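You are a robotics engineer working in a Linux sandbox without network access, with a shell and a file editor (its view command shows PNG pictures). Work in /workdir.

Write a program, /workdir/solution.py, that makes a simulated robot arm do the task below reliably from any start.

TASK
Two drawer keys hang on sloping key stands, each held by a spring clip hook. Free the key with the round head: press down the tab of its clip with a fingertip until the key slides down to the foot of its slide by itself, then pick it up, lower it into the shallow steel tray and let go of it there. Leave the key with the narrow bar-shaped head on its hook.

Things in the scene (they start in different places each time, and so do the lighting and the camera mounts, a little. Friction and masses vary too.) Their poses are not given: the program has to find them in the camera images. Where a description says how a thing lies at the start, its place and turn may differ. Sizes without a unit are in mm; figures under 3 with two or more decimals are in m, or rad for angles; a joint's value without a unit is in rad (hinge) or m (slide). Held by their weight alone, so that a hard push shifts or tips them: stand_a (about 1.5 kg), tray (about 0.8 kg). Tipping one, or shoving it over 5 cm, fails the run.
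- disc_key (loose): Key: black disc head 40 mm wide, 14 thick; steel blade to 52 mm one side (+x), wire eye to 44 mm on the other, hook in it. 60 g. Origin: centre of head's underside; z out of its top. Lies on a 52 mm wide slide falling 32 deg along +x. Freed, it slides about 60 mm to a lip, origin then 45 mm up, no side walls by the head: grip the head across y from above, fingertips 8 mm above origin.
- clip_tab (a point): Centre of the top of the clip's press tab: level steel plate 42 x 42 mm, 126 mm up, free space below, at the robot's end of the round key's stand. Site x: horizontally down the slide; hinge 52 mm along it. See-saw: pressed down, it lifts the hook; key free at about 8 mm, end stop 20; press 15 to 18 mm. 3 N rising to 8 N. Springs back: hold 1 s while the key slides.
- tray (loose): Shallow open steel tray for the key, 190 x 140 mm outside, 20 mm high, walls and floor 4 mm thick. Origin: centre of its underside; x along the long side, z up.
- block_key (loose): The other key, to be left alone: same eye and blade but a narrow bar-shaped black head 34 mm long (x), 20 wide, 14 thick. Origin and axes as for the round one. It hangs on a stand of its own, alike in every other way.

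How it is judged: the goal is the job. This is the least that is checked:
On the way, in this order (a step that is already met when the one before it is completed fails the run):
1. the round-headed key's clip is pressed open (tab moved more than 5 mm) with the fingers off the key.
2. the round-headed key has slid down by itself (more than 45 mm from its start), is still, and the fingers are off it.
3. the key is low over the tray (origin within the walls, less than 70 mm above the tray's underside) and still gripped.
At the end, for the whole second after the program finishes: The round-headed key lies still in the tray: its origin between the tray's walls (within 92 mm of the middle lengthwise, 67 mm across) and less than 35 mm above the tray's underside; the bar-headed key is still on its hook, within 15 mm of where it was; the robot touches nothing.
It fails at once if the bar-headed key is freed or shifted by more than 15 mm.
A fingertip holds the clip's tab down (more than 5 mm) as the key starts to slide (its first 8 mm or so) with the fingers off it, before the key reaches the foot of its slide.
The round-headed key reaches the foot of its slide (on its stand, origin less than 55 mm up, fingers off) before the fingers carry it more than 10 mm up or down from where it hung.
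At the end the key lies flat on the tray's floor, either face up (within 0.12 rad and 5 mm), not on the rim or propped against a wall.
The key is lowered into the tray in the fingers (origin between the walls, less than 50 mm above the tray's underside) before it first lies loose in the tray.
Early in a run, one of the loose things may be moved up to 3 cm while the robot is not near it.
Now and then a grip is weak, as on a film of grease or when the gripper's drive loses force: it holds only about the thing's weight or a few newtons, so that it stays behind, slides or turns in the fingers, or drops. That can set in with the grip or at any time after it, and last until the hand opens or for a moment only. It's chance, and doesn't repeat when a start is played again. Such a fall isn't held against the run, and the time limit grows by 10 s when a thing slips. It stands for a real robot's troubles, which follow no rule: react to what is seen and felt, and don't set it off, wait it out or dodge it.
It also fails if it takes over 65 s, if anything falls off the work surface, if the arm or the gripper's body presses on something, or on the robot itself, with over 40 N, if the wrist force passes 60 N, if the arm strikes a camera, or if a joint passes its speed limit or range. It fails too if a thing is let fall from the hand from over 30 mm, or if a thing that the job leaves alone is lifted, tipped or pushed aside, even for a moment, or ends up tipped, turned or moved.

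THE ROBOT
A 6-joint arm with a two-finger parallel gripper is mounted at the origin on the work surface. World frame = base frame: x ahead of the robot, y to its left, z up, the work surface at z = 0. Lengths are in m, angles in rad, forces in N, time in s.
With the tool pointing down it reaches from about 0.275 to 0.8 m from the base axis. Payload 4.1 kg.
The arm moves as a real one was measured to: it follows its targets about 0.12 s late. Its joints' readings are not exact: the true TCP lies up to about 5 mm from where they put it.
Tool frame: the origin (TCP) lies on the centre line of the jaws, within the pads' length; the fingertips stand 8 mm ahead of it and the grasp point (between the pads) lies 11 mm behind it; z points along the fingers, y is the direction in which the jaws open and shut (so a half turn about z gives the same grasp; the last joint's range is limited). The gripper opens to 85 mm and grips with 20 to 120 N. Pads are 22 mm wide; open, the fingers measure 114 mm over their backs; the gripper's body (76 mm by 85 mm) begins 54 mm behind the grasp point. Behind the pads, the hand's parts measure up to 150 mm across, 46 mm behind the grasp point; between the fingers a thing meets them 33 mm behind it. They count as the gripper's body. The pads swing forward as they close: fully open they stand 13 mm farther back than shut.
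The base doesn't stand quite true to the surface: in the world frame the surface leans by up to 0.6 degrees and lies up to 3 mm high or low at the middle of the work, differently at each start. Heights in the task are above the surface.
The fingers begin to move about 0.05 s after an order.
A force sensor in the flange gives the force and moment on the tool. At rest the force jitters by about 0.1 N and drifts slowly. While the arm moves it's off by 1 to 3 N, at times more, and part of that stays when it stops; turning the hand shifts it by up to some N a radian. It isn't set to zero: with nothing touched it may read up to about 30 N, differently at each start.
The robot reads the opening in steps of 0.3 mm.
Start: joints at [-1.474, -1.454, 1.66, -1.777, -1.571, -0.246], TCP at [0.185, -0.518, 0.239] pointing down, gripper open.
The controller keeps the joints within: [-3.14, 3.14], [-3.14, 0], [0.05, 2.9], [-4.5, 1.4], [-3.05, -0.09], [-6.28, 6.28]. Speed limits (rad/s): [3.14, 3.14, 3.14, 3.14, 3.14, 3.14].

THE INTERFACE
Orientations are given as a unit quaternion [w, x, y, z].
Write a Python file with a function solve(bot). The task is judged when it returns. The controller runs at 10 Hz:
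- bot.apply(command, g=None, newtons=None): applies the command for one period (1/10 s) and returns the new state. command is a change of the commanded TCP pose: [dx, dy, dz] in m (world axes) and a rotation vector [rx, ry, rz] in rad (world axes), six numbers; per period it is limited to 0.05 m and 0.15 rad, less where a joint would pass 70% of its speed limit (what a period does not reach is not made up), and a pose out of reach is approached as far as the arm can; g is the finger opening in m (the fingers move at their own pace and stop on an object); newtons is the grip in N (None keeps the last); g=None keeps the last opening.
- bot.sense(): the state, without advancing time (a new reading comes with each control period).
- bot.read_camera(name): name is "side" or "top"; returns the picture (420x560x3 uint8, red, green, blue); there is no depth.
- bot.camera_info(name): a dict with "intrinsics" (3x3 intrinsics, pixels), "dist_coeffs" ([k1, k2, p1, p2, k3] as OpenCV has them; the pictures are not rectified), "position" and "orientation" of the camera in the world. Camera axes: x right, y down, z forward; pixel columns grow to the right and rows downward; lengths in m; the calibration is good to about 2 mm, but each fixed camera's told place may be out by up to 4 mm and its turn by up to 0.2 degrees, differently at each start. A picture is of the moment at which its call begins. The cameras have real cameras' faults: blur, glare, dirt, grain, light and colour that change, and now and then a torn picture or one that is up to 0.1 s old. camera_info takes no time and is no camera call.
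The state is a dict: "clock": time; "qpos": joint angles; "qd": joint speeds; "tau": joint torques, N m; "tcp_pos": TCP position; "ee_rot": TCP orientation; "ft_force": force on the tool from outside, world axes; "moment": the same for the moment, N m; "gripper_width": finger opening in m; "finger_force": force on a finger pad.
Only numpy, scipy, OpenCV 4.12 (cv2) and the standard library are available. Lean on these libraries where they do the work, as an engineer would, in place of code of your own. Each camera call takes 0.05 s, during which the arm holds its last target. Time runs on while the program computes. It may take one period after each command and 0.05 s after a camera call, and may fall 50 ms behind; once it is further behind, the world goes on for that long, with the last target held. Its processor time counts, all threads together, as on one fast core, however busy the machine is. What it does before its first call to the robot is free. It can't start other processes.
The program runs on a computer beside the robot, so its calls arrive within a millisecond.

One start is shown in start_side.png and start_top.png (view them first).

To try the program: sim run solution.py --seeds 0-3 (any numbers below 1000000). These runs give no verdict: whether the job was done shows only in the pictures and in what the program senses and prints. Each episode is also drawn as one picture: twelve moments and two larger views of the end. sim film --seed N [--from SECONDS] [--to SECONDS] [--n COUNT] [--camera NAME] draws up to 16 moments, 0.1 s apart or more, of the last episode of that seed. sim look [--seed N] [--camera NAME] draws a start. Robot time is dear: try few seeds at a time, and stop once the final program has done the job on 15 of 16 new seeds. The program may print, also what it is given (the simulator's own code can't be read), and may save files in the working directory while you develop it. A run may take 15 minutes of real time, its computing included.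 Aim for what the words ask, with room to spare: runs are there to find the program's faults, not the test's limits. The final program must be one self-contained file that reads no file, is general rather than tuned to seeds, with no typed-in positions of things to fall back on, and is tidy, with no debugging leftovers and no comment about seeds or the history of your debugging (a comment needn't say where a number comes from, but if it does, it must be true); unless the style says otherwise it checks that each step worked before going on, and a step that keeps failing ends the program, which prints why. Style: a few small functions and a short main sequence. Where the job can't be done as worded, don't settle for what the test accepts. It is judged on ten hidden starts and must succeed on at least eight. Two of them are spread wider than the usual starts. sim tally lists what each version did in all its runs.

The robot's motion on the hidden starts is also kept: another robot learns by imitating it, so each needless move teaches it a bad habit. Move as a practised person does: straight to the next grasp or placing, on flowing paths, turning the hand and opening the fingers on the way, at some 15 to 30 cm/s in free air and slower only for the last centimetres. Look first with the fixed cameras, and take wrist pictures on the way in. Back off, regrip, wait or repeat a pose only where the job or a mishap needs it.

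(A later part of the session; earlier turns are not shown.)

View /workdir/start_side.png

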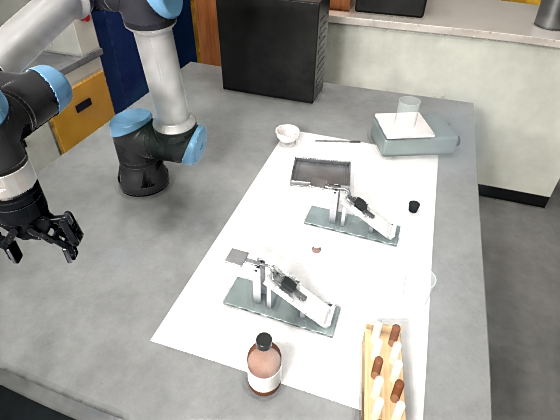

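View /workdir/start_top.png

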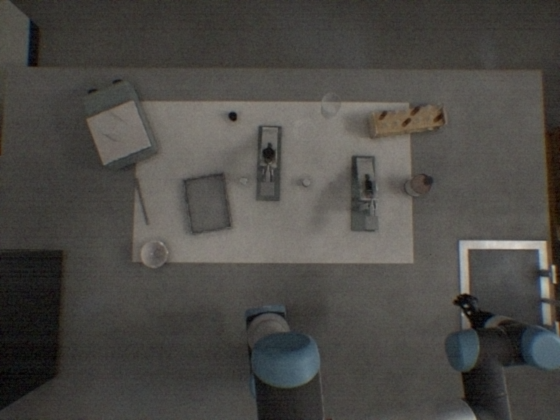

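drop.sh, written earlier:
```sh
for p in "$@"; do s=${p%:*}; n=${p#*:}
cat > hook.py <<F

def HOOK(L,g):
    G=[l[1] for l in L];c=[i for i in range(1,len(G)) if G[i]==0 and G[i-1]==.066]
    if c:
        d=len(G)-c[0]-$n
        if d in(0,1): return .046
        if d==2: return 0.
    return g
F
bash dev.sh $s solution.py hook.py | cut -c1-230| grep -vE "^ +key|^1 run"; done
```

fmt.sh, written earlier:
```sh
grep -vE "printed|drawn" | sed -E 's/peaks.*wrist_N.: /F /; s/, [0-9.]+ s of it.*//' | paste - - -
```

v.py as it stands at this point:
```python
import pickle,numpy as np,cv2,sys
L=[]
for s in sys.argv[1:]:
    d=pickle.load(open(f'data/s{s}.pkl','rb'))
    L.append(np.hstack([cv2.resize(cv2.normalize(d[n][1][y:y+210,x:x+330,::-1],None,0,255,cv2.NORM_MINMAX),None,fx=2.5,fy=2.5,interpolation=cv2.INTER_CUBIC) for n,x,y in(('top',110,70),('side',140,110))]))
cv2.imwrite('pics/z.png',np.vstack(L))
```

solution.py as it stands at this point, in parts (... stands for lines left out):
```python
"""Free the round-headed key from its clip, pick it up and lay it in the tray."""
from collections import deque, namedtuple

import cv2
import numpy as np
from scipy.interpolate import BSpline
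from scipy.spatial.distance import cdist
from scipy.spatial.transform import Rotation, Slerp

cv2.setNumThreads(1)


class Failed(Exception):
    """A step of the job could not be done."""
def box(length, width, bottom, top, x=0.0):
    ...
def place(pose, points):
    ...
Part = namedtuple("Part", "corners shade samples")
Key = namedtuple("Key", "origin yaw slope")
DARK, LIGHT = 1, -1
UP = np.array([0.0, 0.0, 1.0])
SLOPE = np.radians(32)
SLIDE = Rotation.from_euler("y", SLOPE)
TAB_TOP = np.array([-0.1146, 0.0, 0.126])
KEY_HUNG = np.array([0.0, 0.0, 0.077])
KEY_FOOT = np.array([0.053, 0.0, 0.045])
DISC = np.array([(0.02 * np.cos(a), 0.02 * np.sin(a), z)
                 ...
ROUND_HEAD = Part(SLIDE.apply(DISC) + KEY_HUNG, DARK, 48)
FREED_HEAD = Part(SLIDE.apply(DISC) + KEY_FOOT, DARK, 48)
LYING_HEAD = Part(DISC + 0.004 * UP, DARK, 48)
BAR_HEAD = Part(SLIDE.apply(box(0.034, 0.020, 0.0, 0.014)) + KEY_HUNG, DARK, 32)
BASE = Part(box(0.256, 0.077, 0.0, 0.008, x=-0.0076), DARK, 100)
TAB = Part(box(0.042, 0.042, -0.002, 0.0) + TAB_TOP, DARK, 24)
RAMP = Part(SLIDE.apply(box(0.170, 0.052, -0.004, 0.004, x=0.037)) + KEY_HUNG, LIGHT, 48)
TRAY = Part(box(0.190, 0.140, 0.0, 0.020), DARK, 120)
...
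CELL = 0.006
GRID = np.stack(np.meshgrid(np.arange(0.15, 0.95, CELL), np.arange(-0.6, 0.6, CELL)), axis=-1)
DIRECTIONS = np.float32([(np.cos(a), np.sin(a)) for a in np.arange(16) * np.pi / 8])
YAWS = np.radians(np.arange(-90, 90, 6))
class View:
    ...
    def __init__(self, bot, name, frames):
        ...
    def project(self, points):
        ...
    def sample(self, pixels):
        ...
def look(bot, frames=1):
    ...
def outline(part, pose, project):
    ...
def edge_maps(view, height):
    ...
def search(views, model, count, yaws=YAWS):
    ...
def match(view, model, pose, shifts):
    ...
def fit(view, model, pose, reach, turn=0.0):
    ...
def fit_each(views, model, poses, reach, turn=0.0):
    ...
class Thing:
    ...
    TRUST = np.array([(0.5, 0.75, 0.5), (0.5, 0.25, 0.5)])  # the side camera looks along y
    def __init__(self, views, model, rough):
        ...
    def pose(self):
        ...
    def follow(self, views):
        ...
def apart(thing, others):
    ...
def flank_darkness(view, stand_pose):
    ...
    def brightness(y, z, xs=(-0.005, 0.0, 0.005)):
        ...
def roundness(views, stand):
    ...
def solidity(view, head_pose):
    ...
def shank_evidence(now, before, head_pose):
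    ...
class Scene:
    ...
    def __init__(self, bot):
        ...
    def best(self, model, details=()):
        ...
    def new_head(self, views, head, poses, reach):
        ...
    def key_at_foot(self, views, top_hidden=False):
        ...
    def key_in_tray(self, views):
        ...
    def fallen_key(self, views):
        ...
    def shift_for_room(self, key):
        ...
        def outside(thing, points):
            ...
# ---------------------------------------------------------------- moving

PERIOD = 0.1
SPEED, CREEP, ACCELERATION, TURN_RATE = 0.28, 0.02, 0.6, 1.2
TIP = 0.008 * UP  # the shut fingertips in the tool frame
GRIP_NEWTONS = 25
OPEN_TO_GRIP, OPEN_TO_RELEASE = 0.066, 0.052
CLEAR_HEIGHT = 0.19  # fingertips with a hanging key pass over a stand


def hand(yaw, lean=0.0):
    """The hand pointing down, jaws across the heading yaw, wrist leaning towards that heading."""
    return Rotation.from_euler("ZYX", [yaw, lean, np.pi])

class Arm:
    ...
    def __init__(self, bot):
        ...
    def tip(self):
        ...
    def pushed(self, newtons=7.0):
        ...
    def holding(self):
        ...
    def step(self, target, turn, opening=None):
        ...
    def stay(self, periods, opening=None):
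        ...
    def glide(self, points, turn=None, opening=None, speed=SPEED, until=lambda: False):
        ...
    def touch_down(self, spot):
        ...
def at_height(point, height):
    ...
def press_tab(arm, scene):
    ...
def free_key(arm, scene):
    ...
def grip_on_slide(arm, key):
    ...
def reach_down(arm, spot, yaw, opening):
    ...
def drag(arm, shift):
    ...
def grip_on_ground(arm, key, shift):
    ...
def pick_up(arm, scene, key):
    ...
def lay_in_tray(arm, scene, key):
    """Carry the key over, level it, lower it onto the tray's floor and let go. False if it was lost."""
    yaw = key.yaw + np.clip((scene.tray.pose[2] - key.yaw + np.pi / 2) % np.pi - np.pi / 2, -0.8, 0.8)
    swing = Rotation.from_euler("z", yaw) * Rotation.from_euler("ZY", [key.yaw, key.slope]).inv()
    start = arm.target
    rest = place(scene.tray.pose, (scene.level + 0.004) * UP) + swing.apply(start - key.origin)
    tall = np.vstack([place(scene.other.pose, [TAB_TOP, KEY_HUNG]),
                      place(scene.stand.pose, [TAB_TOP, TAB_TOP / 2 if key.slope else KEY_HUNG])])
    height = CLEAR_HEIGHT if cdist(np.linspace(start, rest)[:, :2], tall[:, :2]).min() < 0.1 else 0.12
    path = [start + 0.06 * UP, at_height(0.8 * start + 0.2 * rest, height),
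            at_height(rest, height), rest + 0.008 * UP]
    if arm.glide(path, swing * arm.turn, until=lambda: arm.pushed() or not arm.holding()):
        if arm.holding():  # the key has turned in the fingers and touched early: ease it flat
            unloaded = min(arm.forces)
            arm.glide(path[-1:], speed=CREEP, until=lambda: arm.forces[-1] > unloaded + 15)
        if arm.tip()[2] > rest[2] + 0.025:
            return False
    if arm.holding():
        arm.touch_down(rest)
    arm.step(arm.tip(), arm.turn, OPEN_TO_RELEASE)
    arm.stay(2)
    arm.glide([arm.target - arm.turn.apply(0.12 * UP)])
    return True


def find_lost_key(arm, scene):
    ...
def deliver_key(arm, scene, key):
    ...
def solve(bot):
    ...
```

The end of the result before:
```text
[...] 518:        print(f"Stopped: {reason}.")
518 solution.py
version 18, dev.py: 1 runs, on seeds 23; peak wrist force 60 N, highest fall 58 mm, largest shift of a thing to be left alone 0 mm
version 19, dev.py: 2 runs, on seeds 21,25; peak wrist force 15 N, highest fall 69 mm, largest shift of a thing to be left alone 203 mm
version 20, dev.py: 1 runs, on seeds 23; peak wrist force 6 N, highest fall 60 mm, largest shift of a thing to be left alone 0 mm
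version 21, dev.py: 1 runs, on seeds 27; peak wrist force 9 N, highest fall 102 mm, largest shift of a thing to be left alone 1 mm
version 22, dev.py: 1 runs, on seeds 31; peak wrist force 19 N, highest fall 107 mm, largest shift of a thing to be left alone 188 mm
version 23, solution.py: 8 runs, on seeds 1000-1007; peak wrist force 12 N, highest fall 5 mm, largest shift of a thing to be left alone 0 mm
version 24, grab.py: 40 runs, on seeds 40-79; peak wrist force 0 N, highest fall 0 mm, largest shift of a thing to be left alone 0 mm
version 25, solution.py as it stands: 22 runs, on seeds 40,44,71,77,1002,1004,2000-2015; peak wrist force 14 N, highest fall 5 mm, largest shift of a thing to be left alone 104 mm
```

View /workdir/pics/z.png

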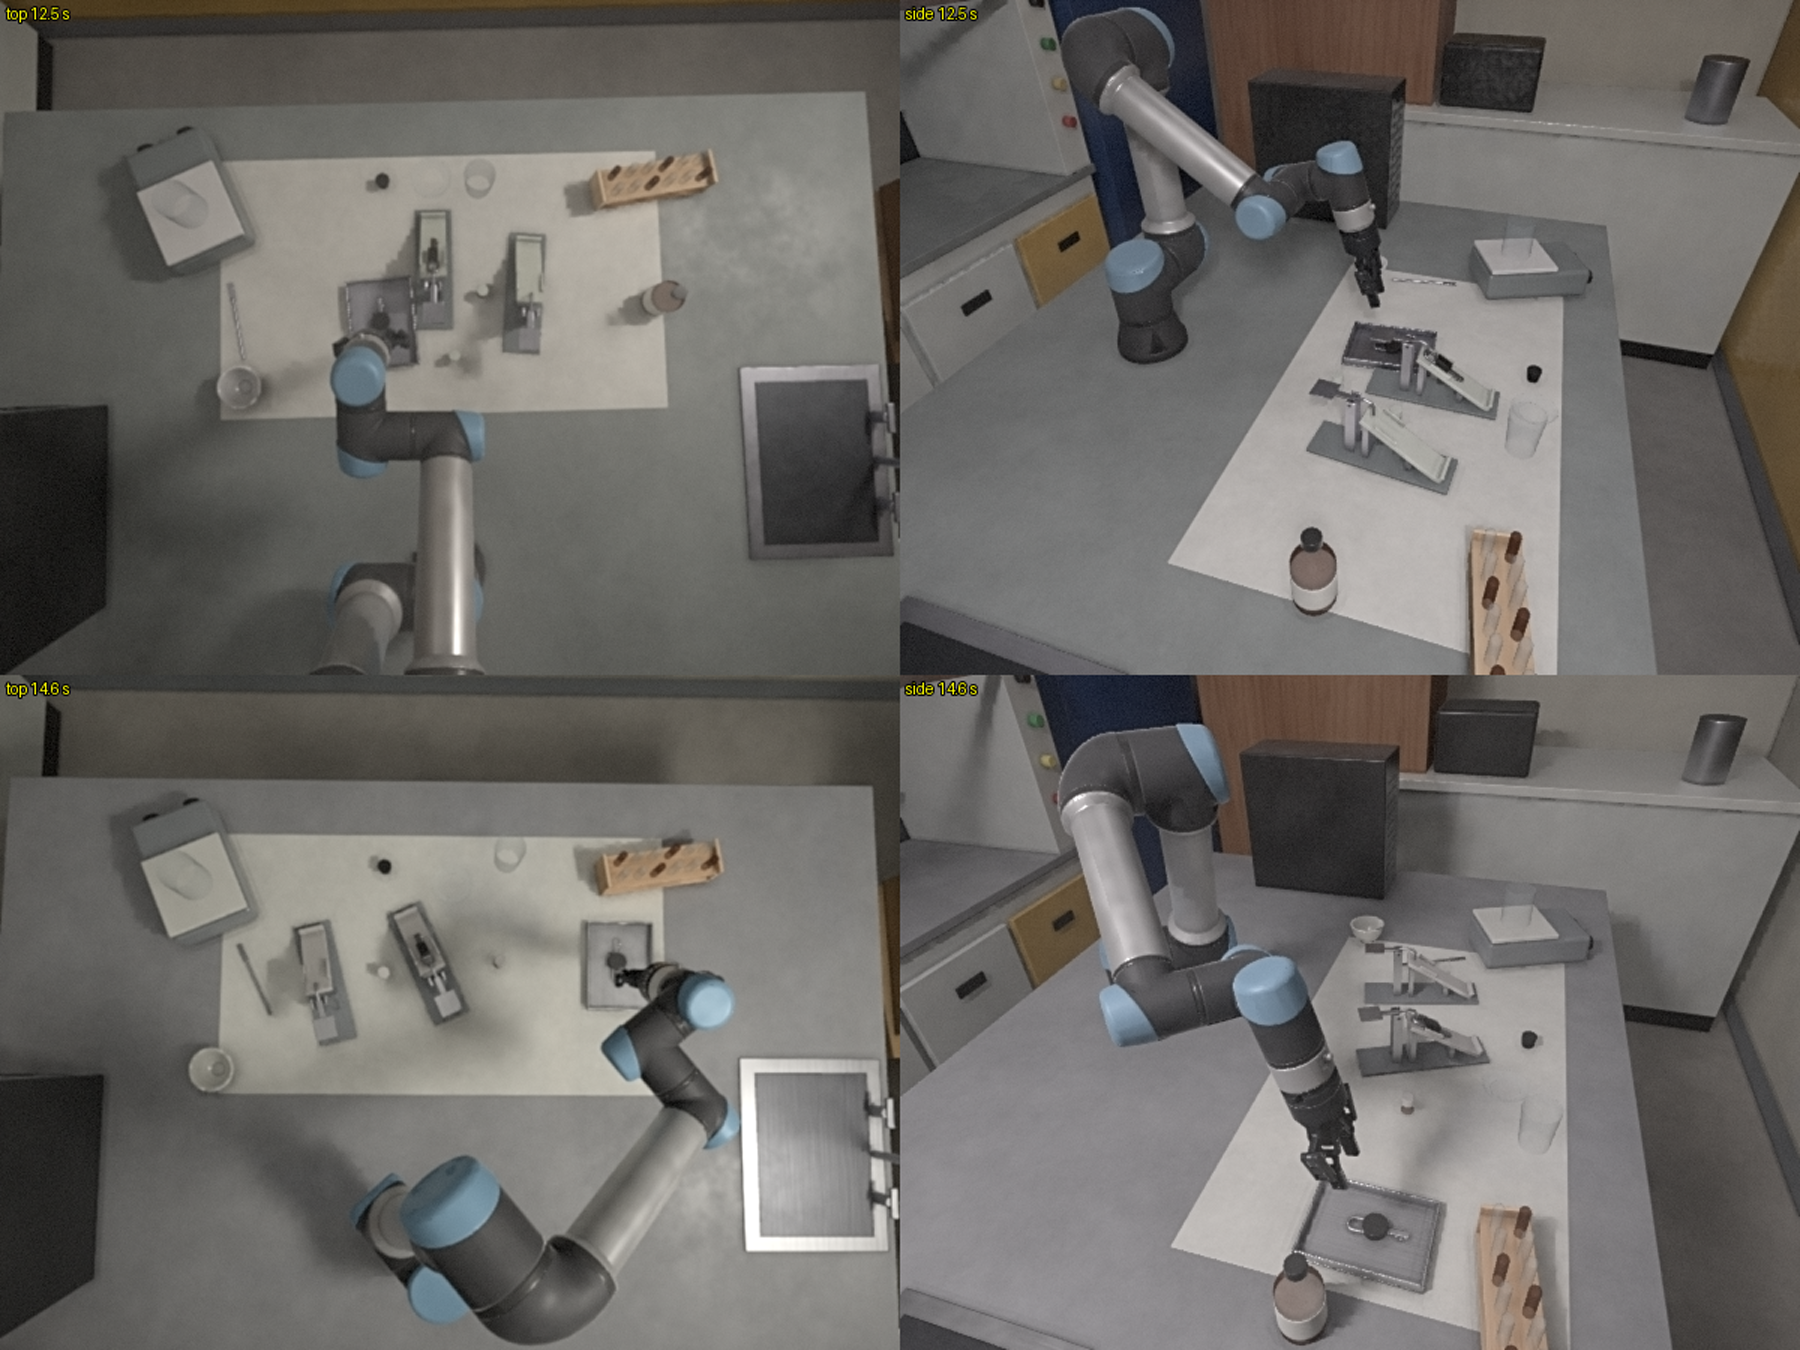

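```bash
cd /workdir; sim tally | cut -c1-220 | head -19; python3 - <<'E'
import re,cv2,numpy as np
F=re.findall(r'picture: (\S+)',open('f3.txt').read()+open('f2.txt').read())
T=[]
for f in F:
    im=cv2.imread(f,0);a=im[:225,:300];b=im[450:675,900:]
    d=np.dstack([a,a,b])[50:220,80:260]
    T.append(cv2.putText(cv2.resize(d,None,fx=1.8,fy=1.8,interpolation=cv2.INTER_CUBIC),f.split('_')[-1][:-4],(5,22),0,.7,(0,0,255),2))
    t=T[-1].astype(float);m=t.mean(2,keepdims=True);T[-1]=(m+(t-m)*3).clip(0,255).astype(np.uint8)
T+=[T[0]*0]*2
cv2.imwrite('pics/z.png',np.vstack([np.hstack(T[i*6:i*6+6]) for i in range(4)]))
E
```

View /workdir/pics/z.png

```text
versions 1-13: 61 runs
version 14, dev.py: 1 runs, on seeds 18; peak wrist force 7 N, highest fall 4 mm, largest shift of a thing to be left alone 0 mm
version 15, dev.py: 2 runs, on seeds 19,24; peak wrist force 10 N, highest fall 51 mm, largest shift of a thing to be left alone 0 mm
version 16, dev.py: 1 runs, on seeds 20; peak wrist force 13 N, highest fall 68 mm, largest shift of a thing to be left alone 0 mm
version 17, dev.py: 1 runs, on seeds 21; peak wrist force 24 N, highest fall 58 mm, largest shift of a thing to be left alone 0 mm
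version 18, dev.py: 1 runs, on seeds 23; peak wrist force 60 N, highest fall 58 mm, largest shift of a thing to be left alone 0 mm
version 19, dev.py: 2 runs, on seeds 21,25; peak wrist force 15 N, highest fall 69 mm, largest shift of a thing to be left alone 203 mm
version 20, dev.py: 1 runs, on seeds 23; peak wrist force 6 N, highest fall 60 mm, largest shift of a thing to be left alone 0 mm
version 21, dev.py: 1 runs, on seeds 27; peak wrist force 9 N, highest fall 102 mm, largest shift of a thing to be left alone 1 mm
version 22, dev.py: 1 runs, on seeds 31; peak wrist force 19 N, highest fall 107 mm, largest shift of a thing to be left alone 188 mm
version 23, solution.py: 8 runs, on seeds 1000-1007; peak wrist force 12 N, highest fall 5 mm, largest shift of a thing to be left alone 0 mm
version 24, grab.py: 40 runs, on seeds 40-79; peak wrist force 0 N, highest fall 0 mm, largest shift of a thing to be left alone 0 mm
version 25, solution.py as it stands: 22 runs, on seeds 40,44,71,77,1002,1004,2000-2015; peak wrist force 14 N, highest fall 5 mm, largest shift of a thing to be left alone 104 mm
```

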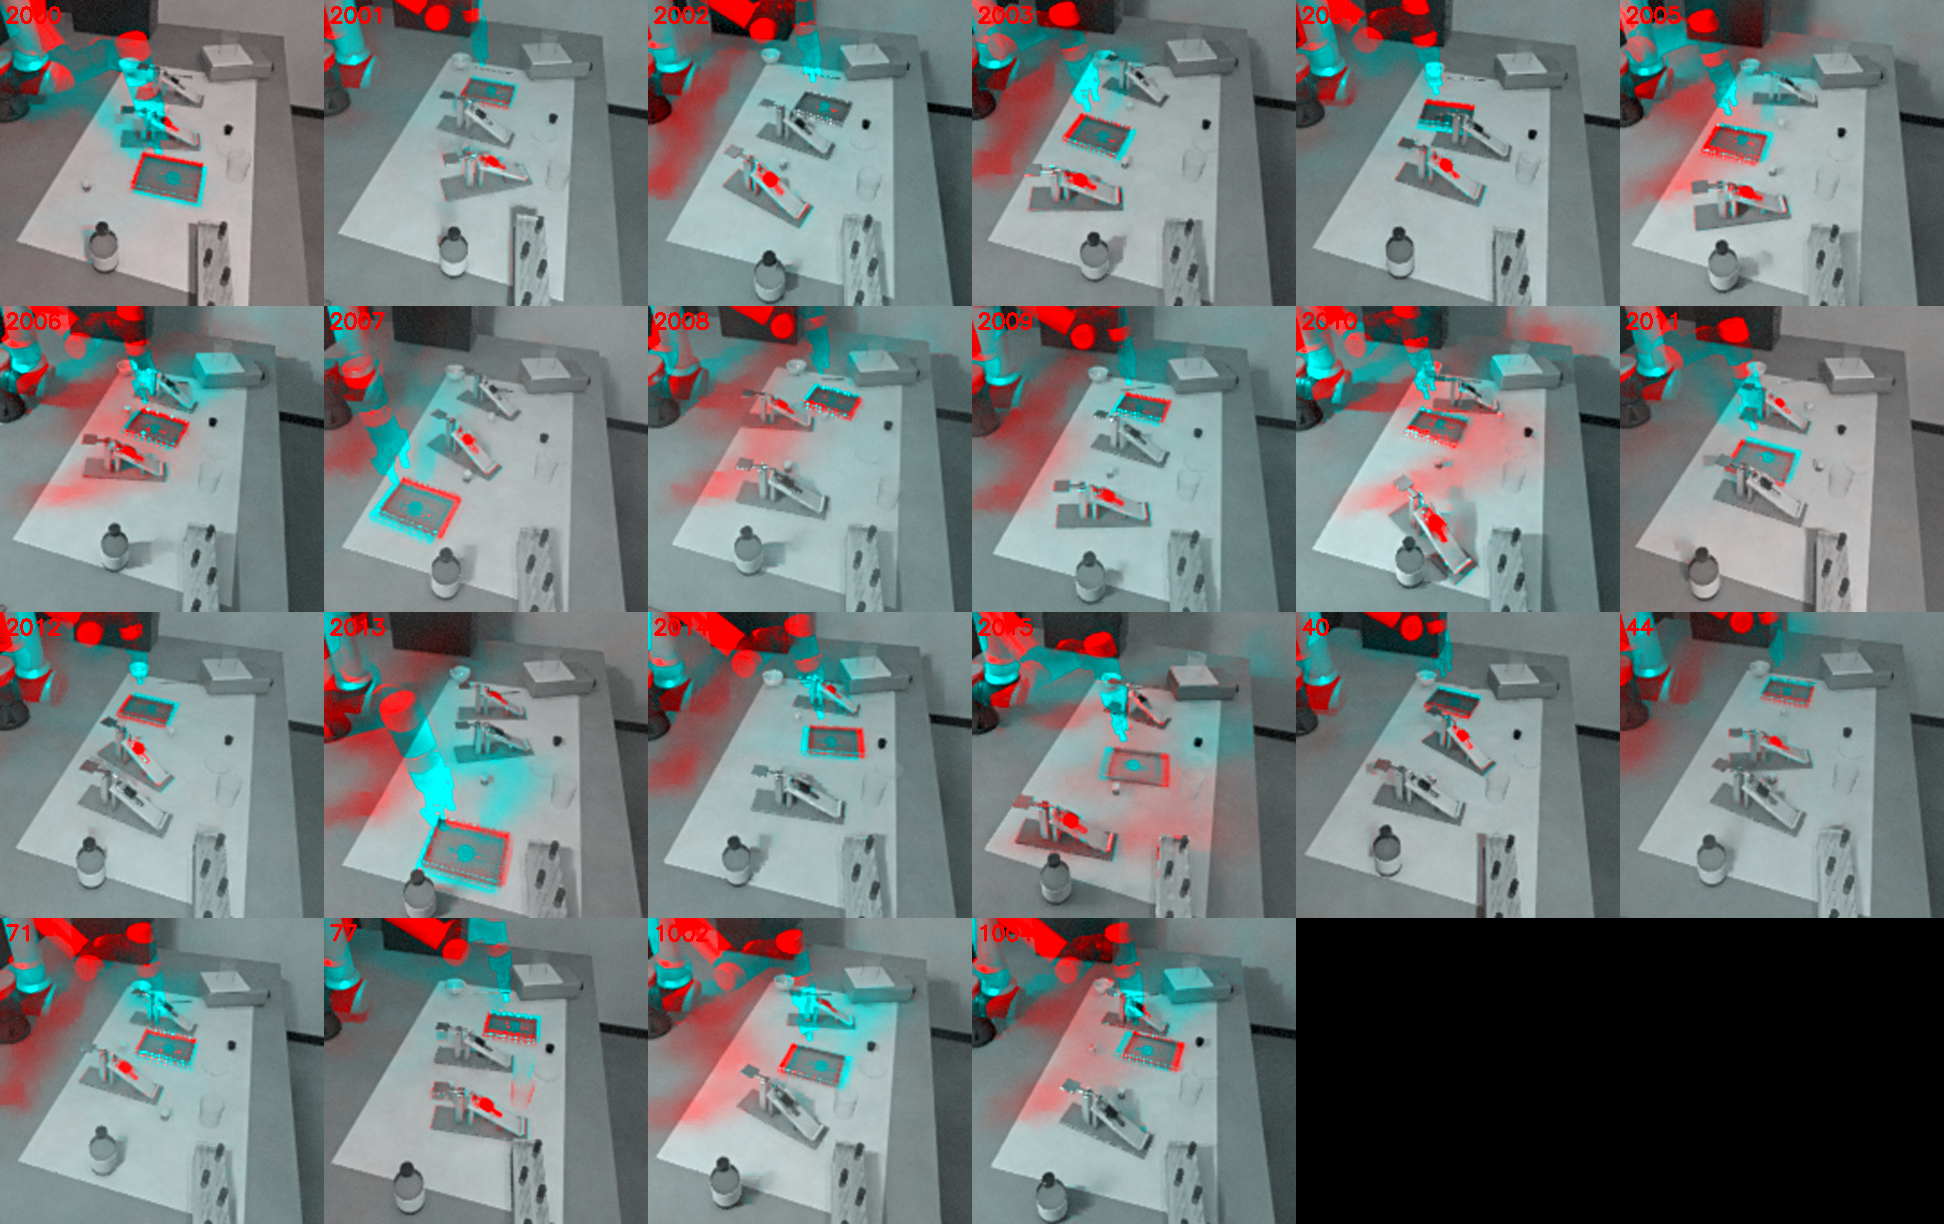

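```bash
cd /workdir; sim film --seed 77 --from 6.4 --to 9.0 --n 9; python3 v.py 77 ; ls -t pics | head -3; cp $(ls -t pics/part_*_77.png | head -1) pics/p.png
```

View /workdir/pics/p.png

View /workdir/pics/z.png

```text
picture: /workdir/pics/part_2_77.png
z.png
part_2_77.png
end1.png
```

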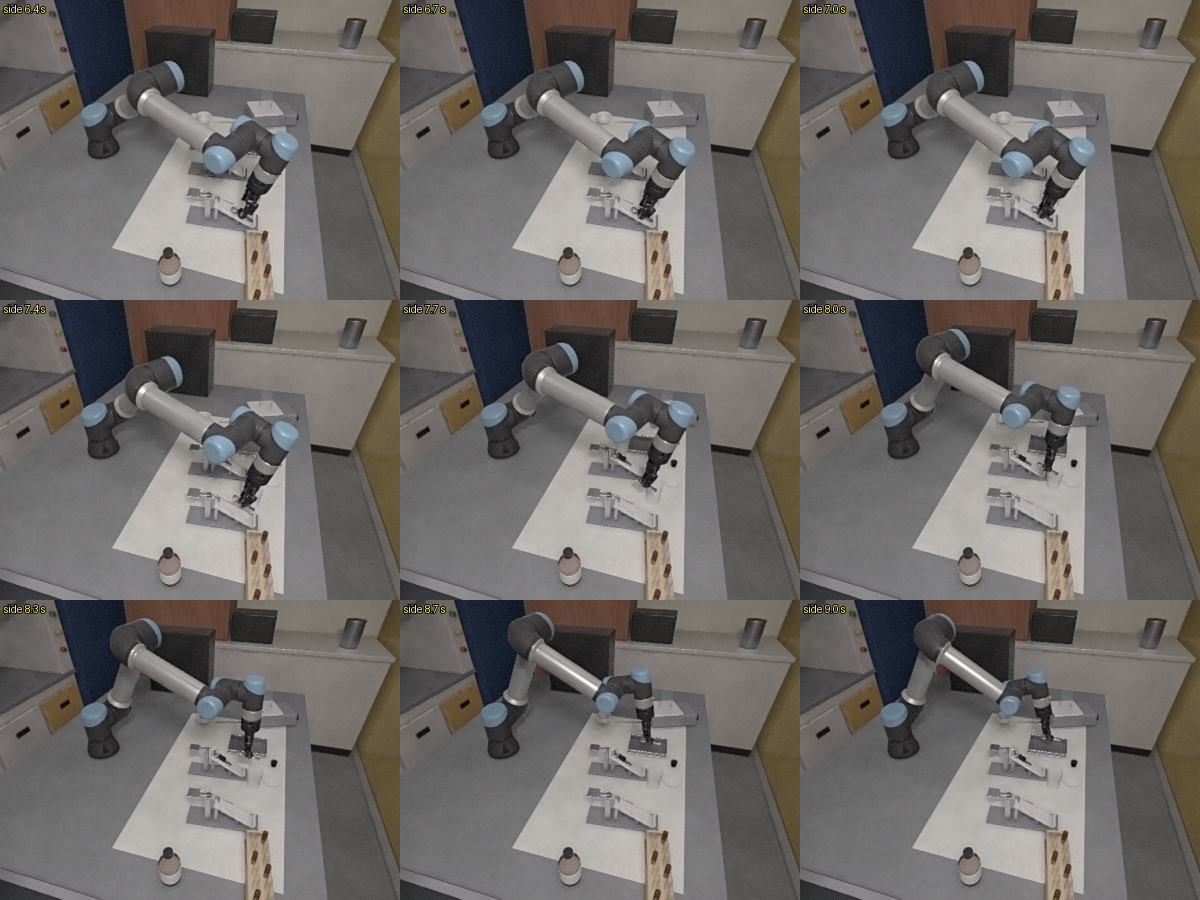

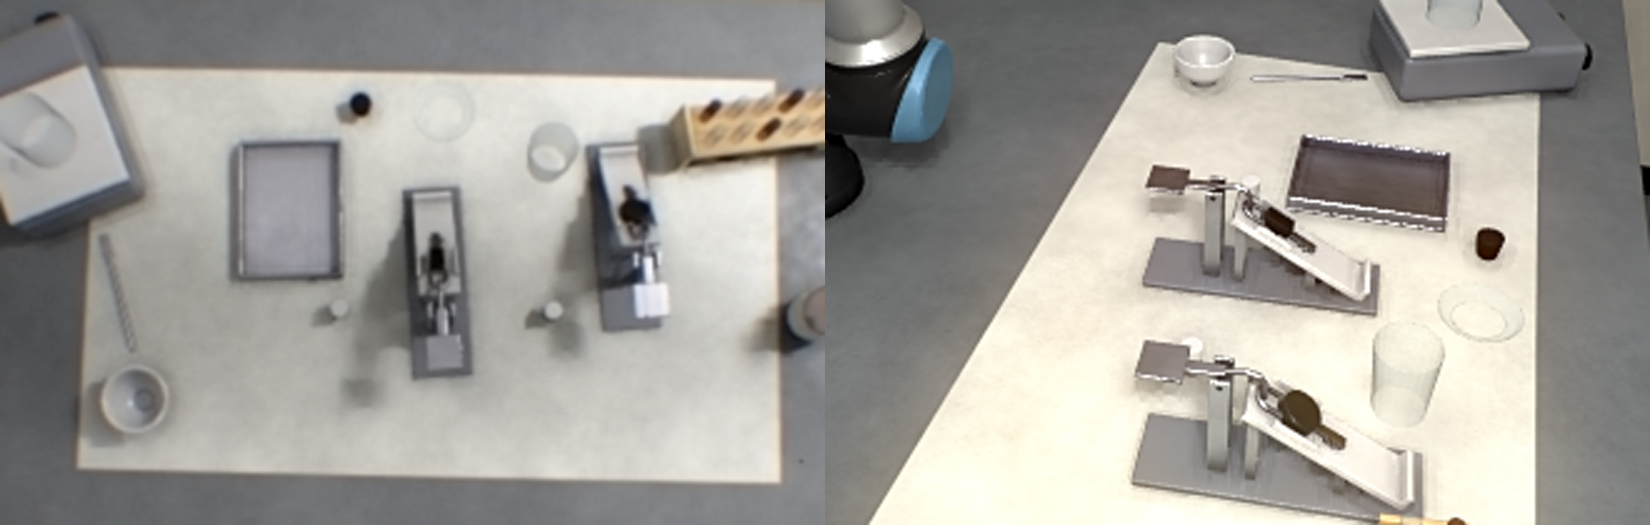

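```bash
cd /workdir; python3 - <<'E'
s=open('solution.py').read()
a=s.index("    tall = np.vstack");b=s.index("    if arm.glide(path, swing")
s=s[:a]+'''    height = CLEAR_HEIGHT if key.slope or np.linalg.norm(rest - start) > 0.1 else 0.08
    path = [at_height(start, 0.07), at_height(start, height),
            at_height(rest, height), at_height(rest, 0.04), rest + 0.008 * UP]
'''+s[b:]
s=s.replace("from scipy.spatial.distance import cdist\n","").replace("CLEAR_HEIGHT = 0.19  # fingertips with a hanging key pass over a stand","CLEAR_HEIGHT = 0.19  # fingertips with a hanging key pass over stands and glassware")
open('solution.py','w').write(s)
import pickle,cv2,numpy as np
R=[]
for k in(25,31):
    L,I,_=pickle.load(open(f'data/r{k}.pkl','rb'));i=[i for i in range(len(I)-2) if I[i][1]==I[i+1][1]==I[i+2][1]=='side'][0]
    R.append(np.hstack([cv2.resize(I[j][2][110:350,140:470,::-1],None,fx=1.8,fy=1.8,interpolation=cv2.INTER_CUBIC) for j in(1,i,-1)]))
cv2.imwrite('pics/z.png',np.vstack(R))
E
for s in 77 2008 2004; do sim run solution.py --seeds $s | grep -v "^1 run"; done | bash fmt.sh; sim tally | tail -1
```

View /workdir/pics/z.png

```text
seed 77: ran (13.67 s	  F 6.61, 'joint_speed': 0.5}	    The round-headed key lies in the tray.
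seed 2008: ran (12.74 s	  F 6.33, 'joint_speed': 0.37}	    The round-headed key lies in the tray.
seed 2004: ran (12.57 s	  F 6.98, 'joint_speed': 0.42}	    The round-headed key lies in the tray.
version 26, solution.py as it stands: 3 runs, on seeds 77,2004,2008; peak wrist force 7 N, highest fall 5 mm, largest shift of a thing to be left alone 0 mm
```

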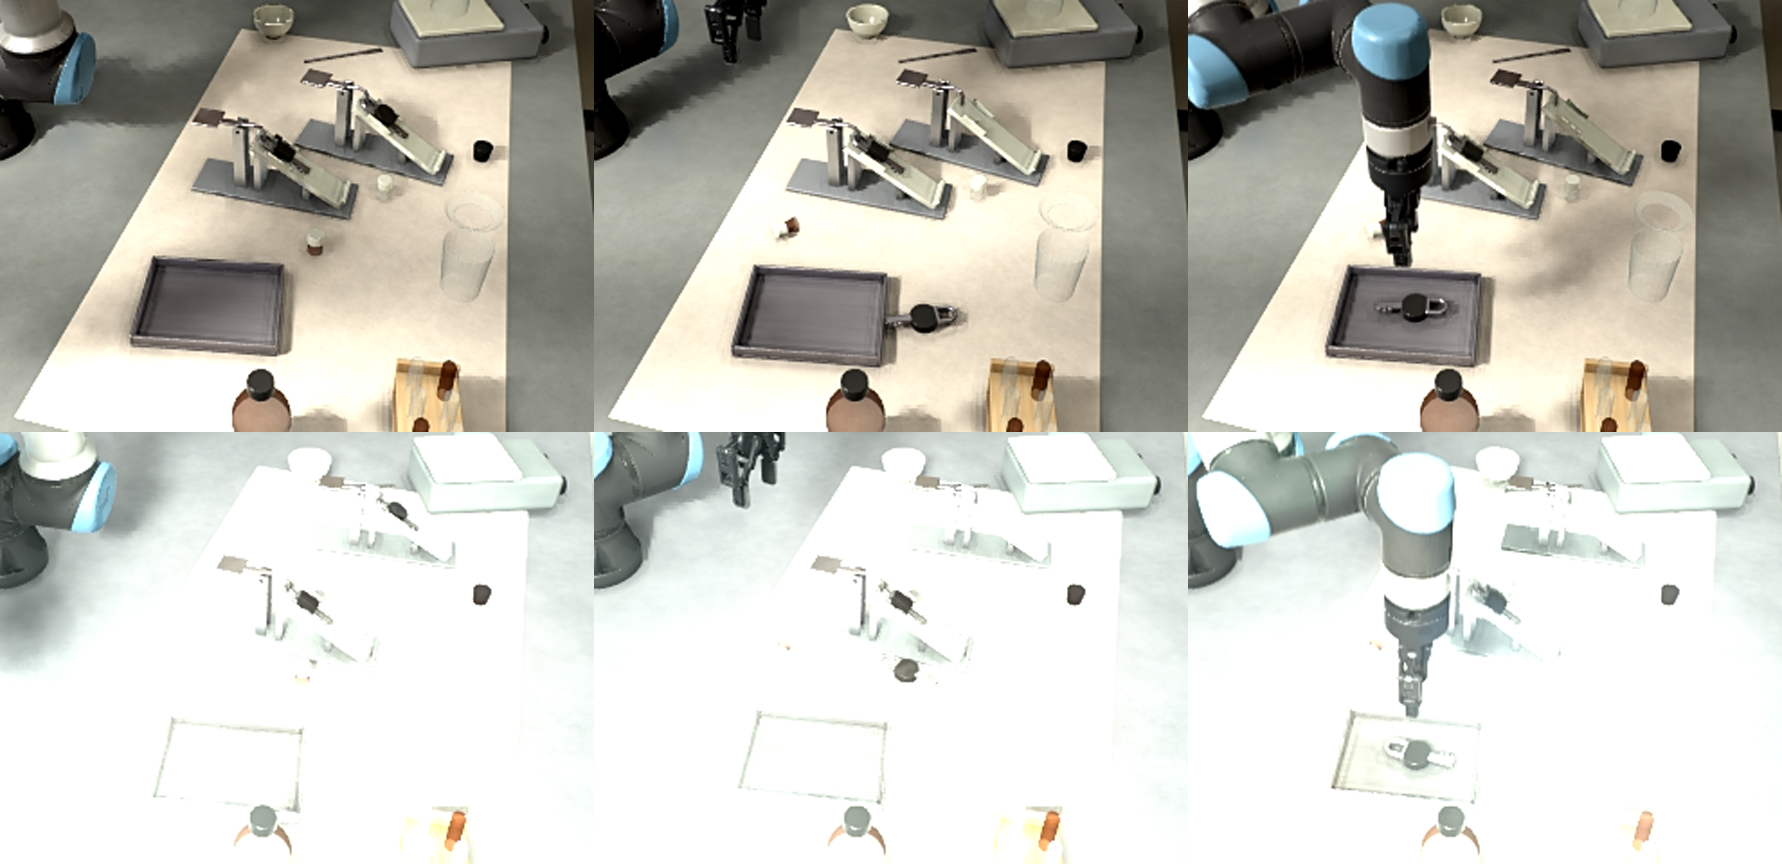

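```bash
cd /workdir; bash drop.sh 12:6 27:16 | grep -vE "printed|drawn"; sim tally | tail -3 | cut -c1-200
sim run solution.py --seeds 3000-3015 | tee f3.txt | bash fmt.sh; sim tally | grep "as it stands"
python3 - <<'E'
import re,cv2,numpy as np,glob,os
F=re.findall(r'picture: (\S+)',open('f3.txt').read())+[max(glob.glob(f'pics/film_*_{s}.png'),key=os.path.getmtime) for s in(12,27,77,2008)]
T=[cv2.putText(cv2.resize(cv2.normalize(cv2.imread(f)[675+105:675+405,600+160:600+500],None,0,255,cv2.NORM_MINMAX),None,fx=1.15,fy=1.15,interpolation=cv2.INTER_CUBIC),f.split('_')[-1][:-4],(5,22),0,.7,(0,0,255),2) for f in F]
T+=[T[0]*0]*4
cv2.imwrite('pics/z.png',np.vstack([np.hstack(T[i*5:i*5+5]) for i in range(4)]))
E
```

View /workdir/pics/z.png

```text
seed 12: ran (17.21 s, 0.21 s of it while the program computed)
  peaks (forces smoothed over 0.04 s; joint_speed as a share of its limit): {'wrist_N': 14.41, 'joint_speed': 0.38}
    The round-headed key lies in the tray.
seed 27: ran (23.22 s, 0.22 s of it while the program computed)
  peaks (forces smoothed over 0.04 s; joint_speed as a share of its limit): {'wrist_N': 12.82, 'joint_speed': 0.44}
    The round-headed key lies in the tray.
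version 26, solution.py as it stands: 3 runs, on seeds 77,2004,2008; peak wrist force 7 N, highest fall 5 mm, largest shift of a thing to be left alone 0 mm
version 27, dev.py: 1 runs, on seeds 12; peak wrist force 14 N, highest fall 18 mm, largest shift of a thing to be left alone 0 mm
version 28, dev.py: 1 runs, on seeds 27; peak wrist force 13 N, highest fall 138 mm, largest shift of a thing to be left alone 7 mm
seed 3000: ran (12.82 s	  F 7.69, 'joint_speed': 0.41}	    The round-headed key lies in the tray.
seed 3001: ran (13.47 s	  F 9.43, 'joint_speed': 0.33}	    The round-headed key lies in the tray.
seed 3002: ran (13.17 s	  F 6.51, 'joint_speed': 0.52}	    The round-headed key lies in the tray.
seed 3003: ran (13.09 s	  F 9.65, 'joint_speed': 0.32}	    The round-headed key lies in the tray.
seed 3004: ran (12.09 s	  F 10.37, 'joint_speed': 0.38}	    The round-headed key lies in the tray.
seed 3005: ran (13.09 s	  F 6.83, 'joint_speed': 0.3}	    The round-headed key lies in the tray.
seed 3006: ran (12.92 s	  F 14.36, 'joint_speed': 0.52}	    The round-headed key lies in the tray.
seed 3007: ran (14.25 s	  F 11.63, 'joint_speed': 0.52}	    The round-headed key lies in the tray.
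seed 3008: ran (14.36 s	  F 6.62, 'joint_speed': 0.36}	    The round-headed key lies in the tray.
seed 3009: ran (13.27 s	  F 7.92, 'joint_speed': 0.4}	    The round-headed key lies in the tray.
seed 3010: ran (13.74 s	  F 11.0, 'joint_speed': 0.4}	    The round-headed key lies in the tray.
seed 3011: ran (13.56 s	  F 12.35, 'joint_speed': 0.34}	    The round-headed key lies in the tray.
seed 3012: ran (13.17 s	  F 13.02, 'joint_speed': 0.37}	    The round-headed key lies in the tray.
seed 3013: ran (12.43 s	  F 7.22, 'joint_speed': 0.36}	    The round-headed key lies in the tray.
seed 3014: ran (15.67 s	  F 12.05, 'joint_speed': 0.34}	    The round-headed key lies in the tray.
seed 3015: ran (14.34 s	  F 6.6, 'joint_speed': 0.37}	    The round-headed key lies in the tray.
16 run		
version 26, solution.py as it stands: 19 runs, on seeds 77,2004,2008,3000-3015; peak wrist force 14 N, highest fall 5 mm, largest shift of a thing to be left alone 0 mm
```

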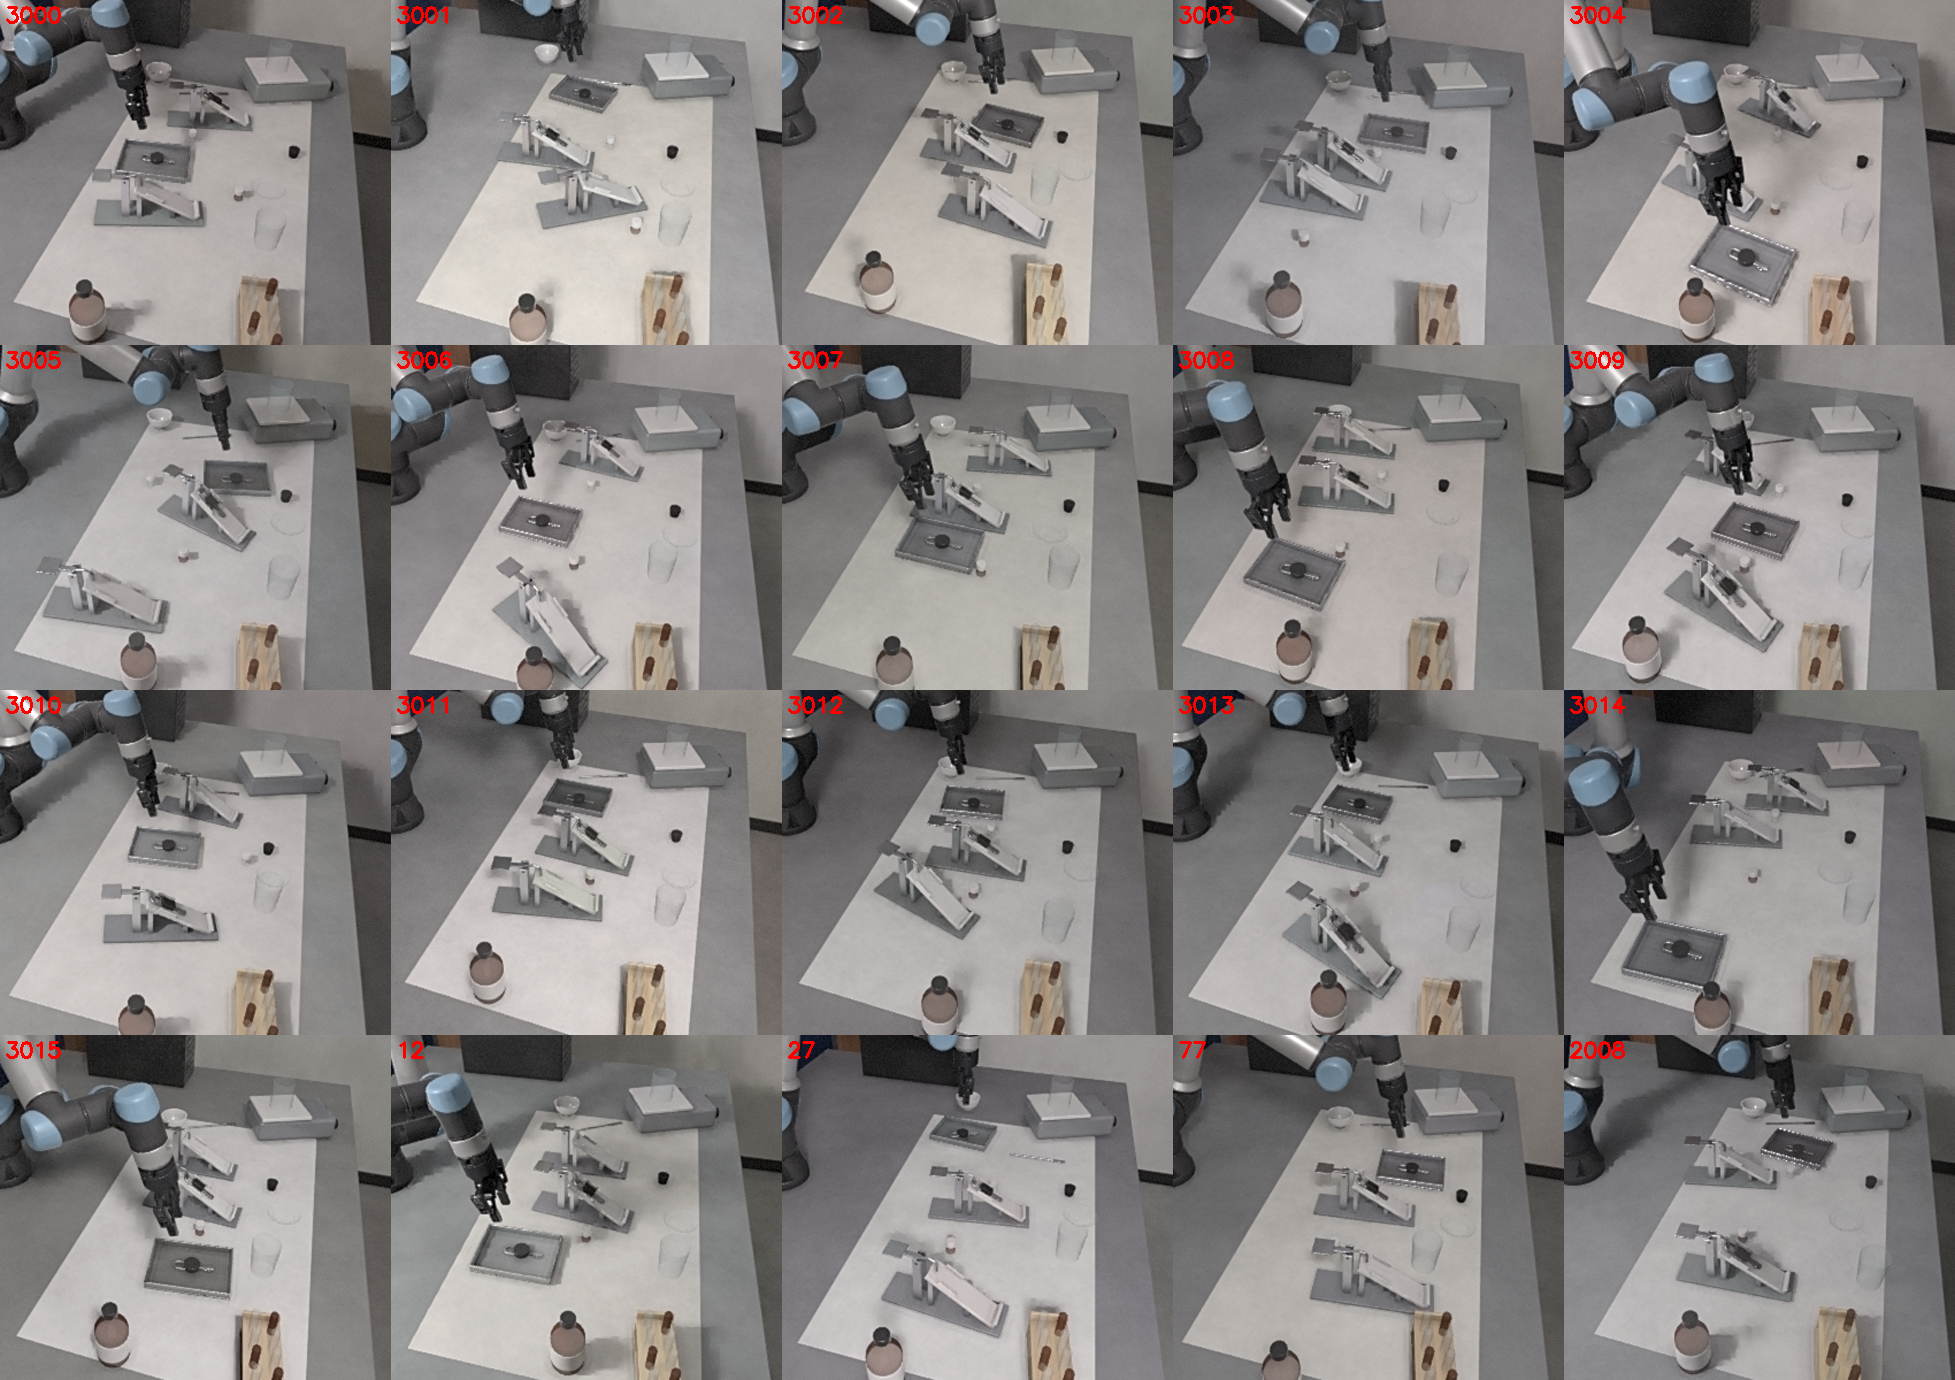

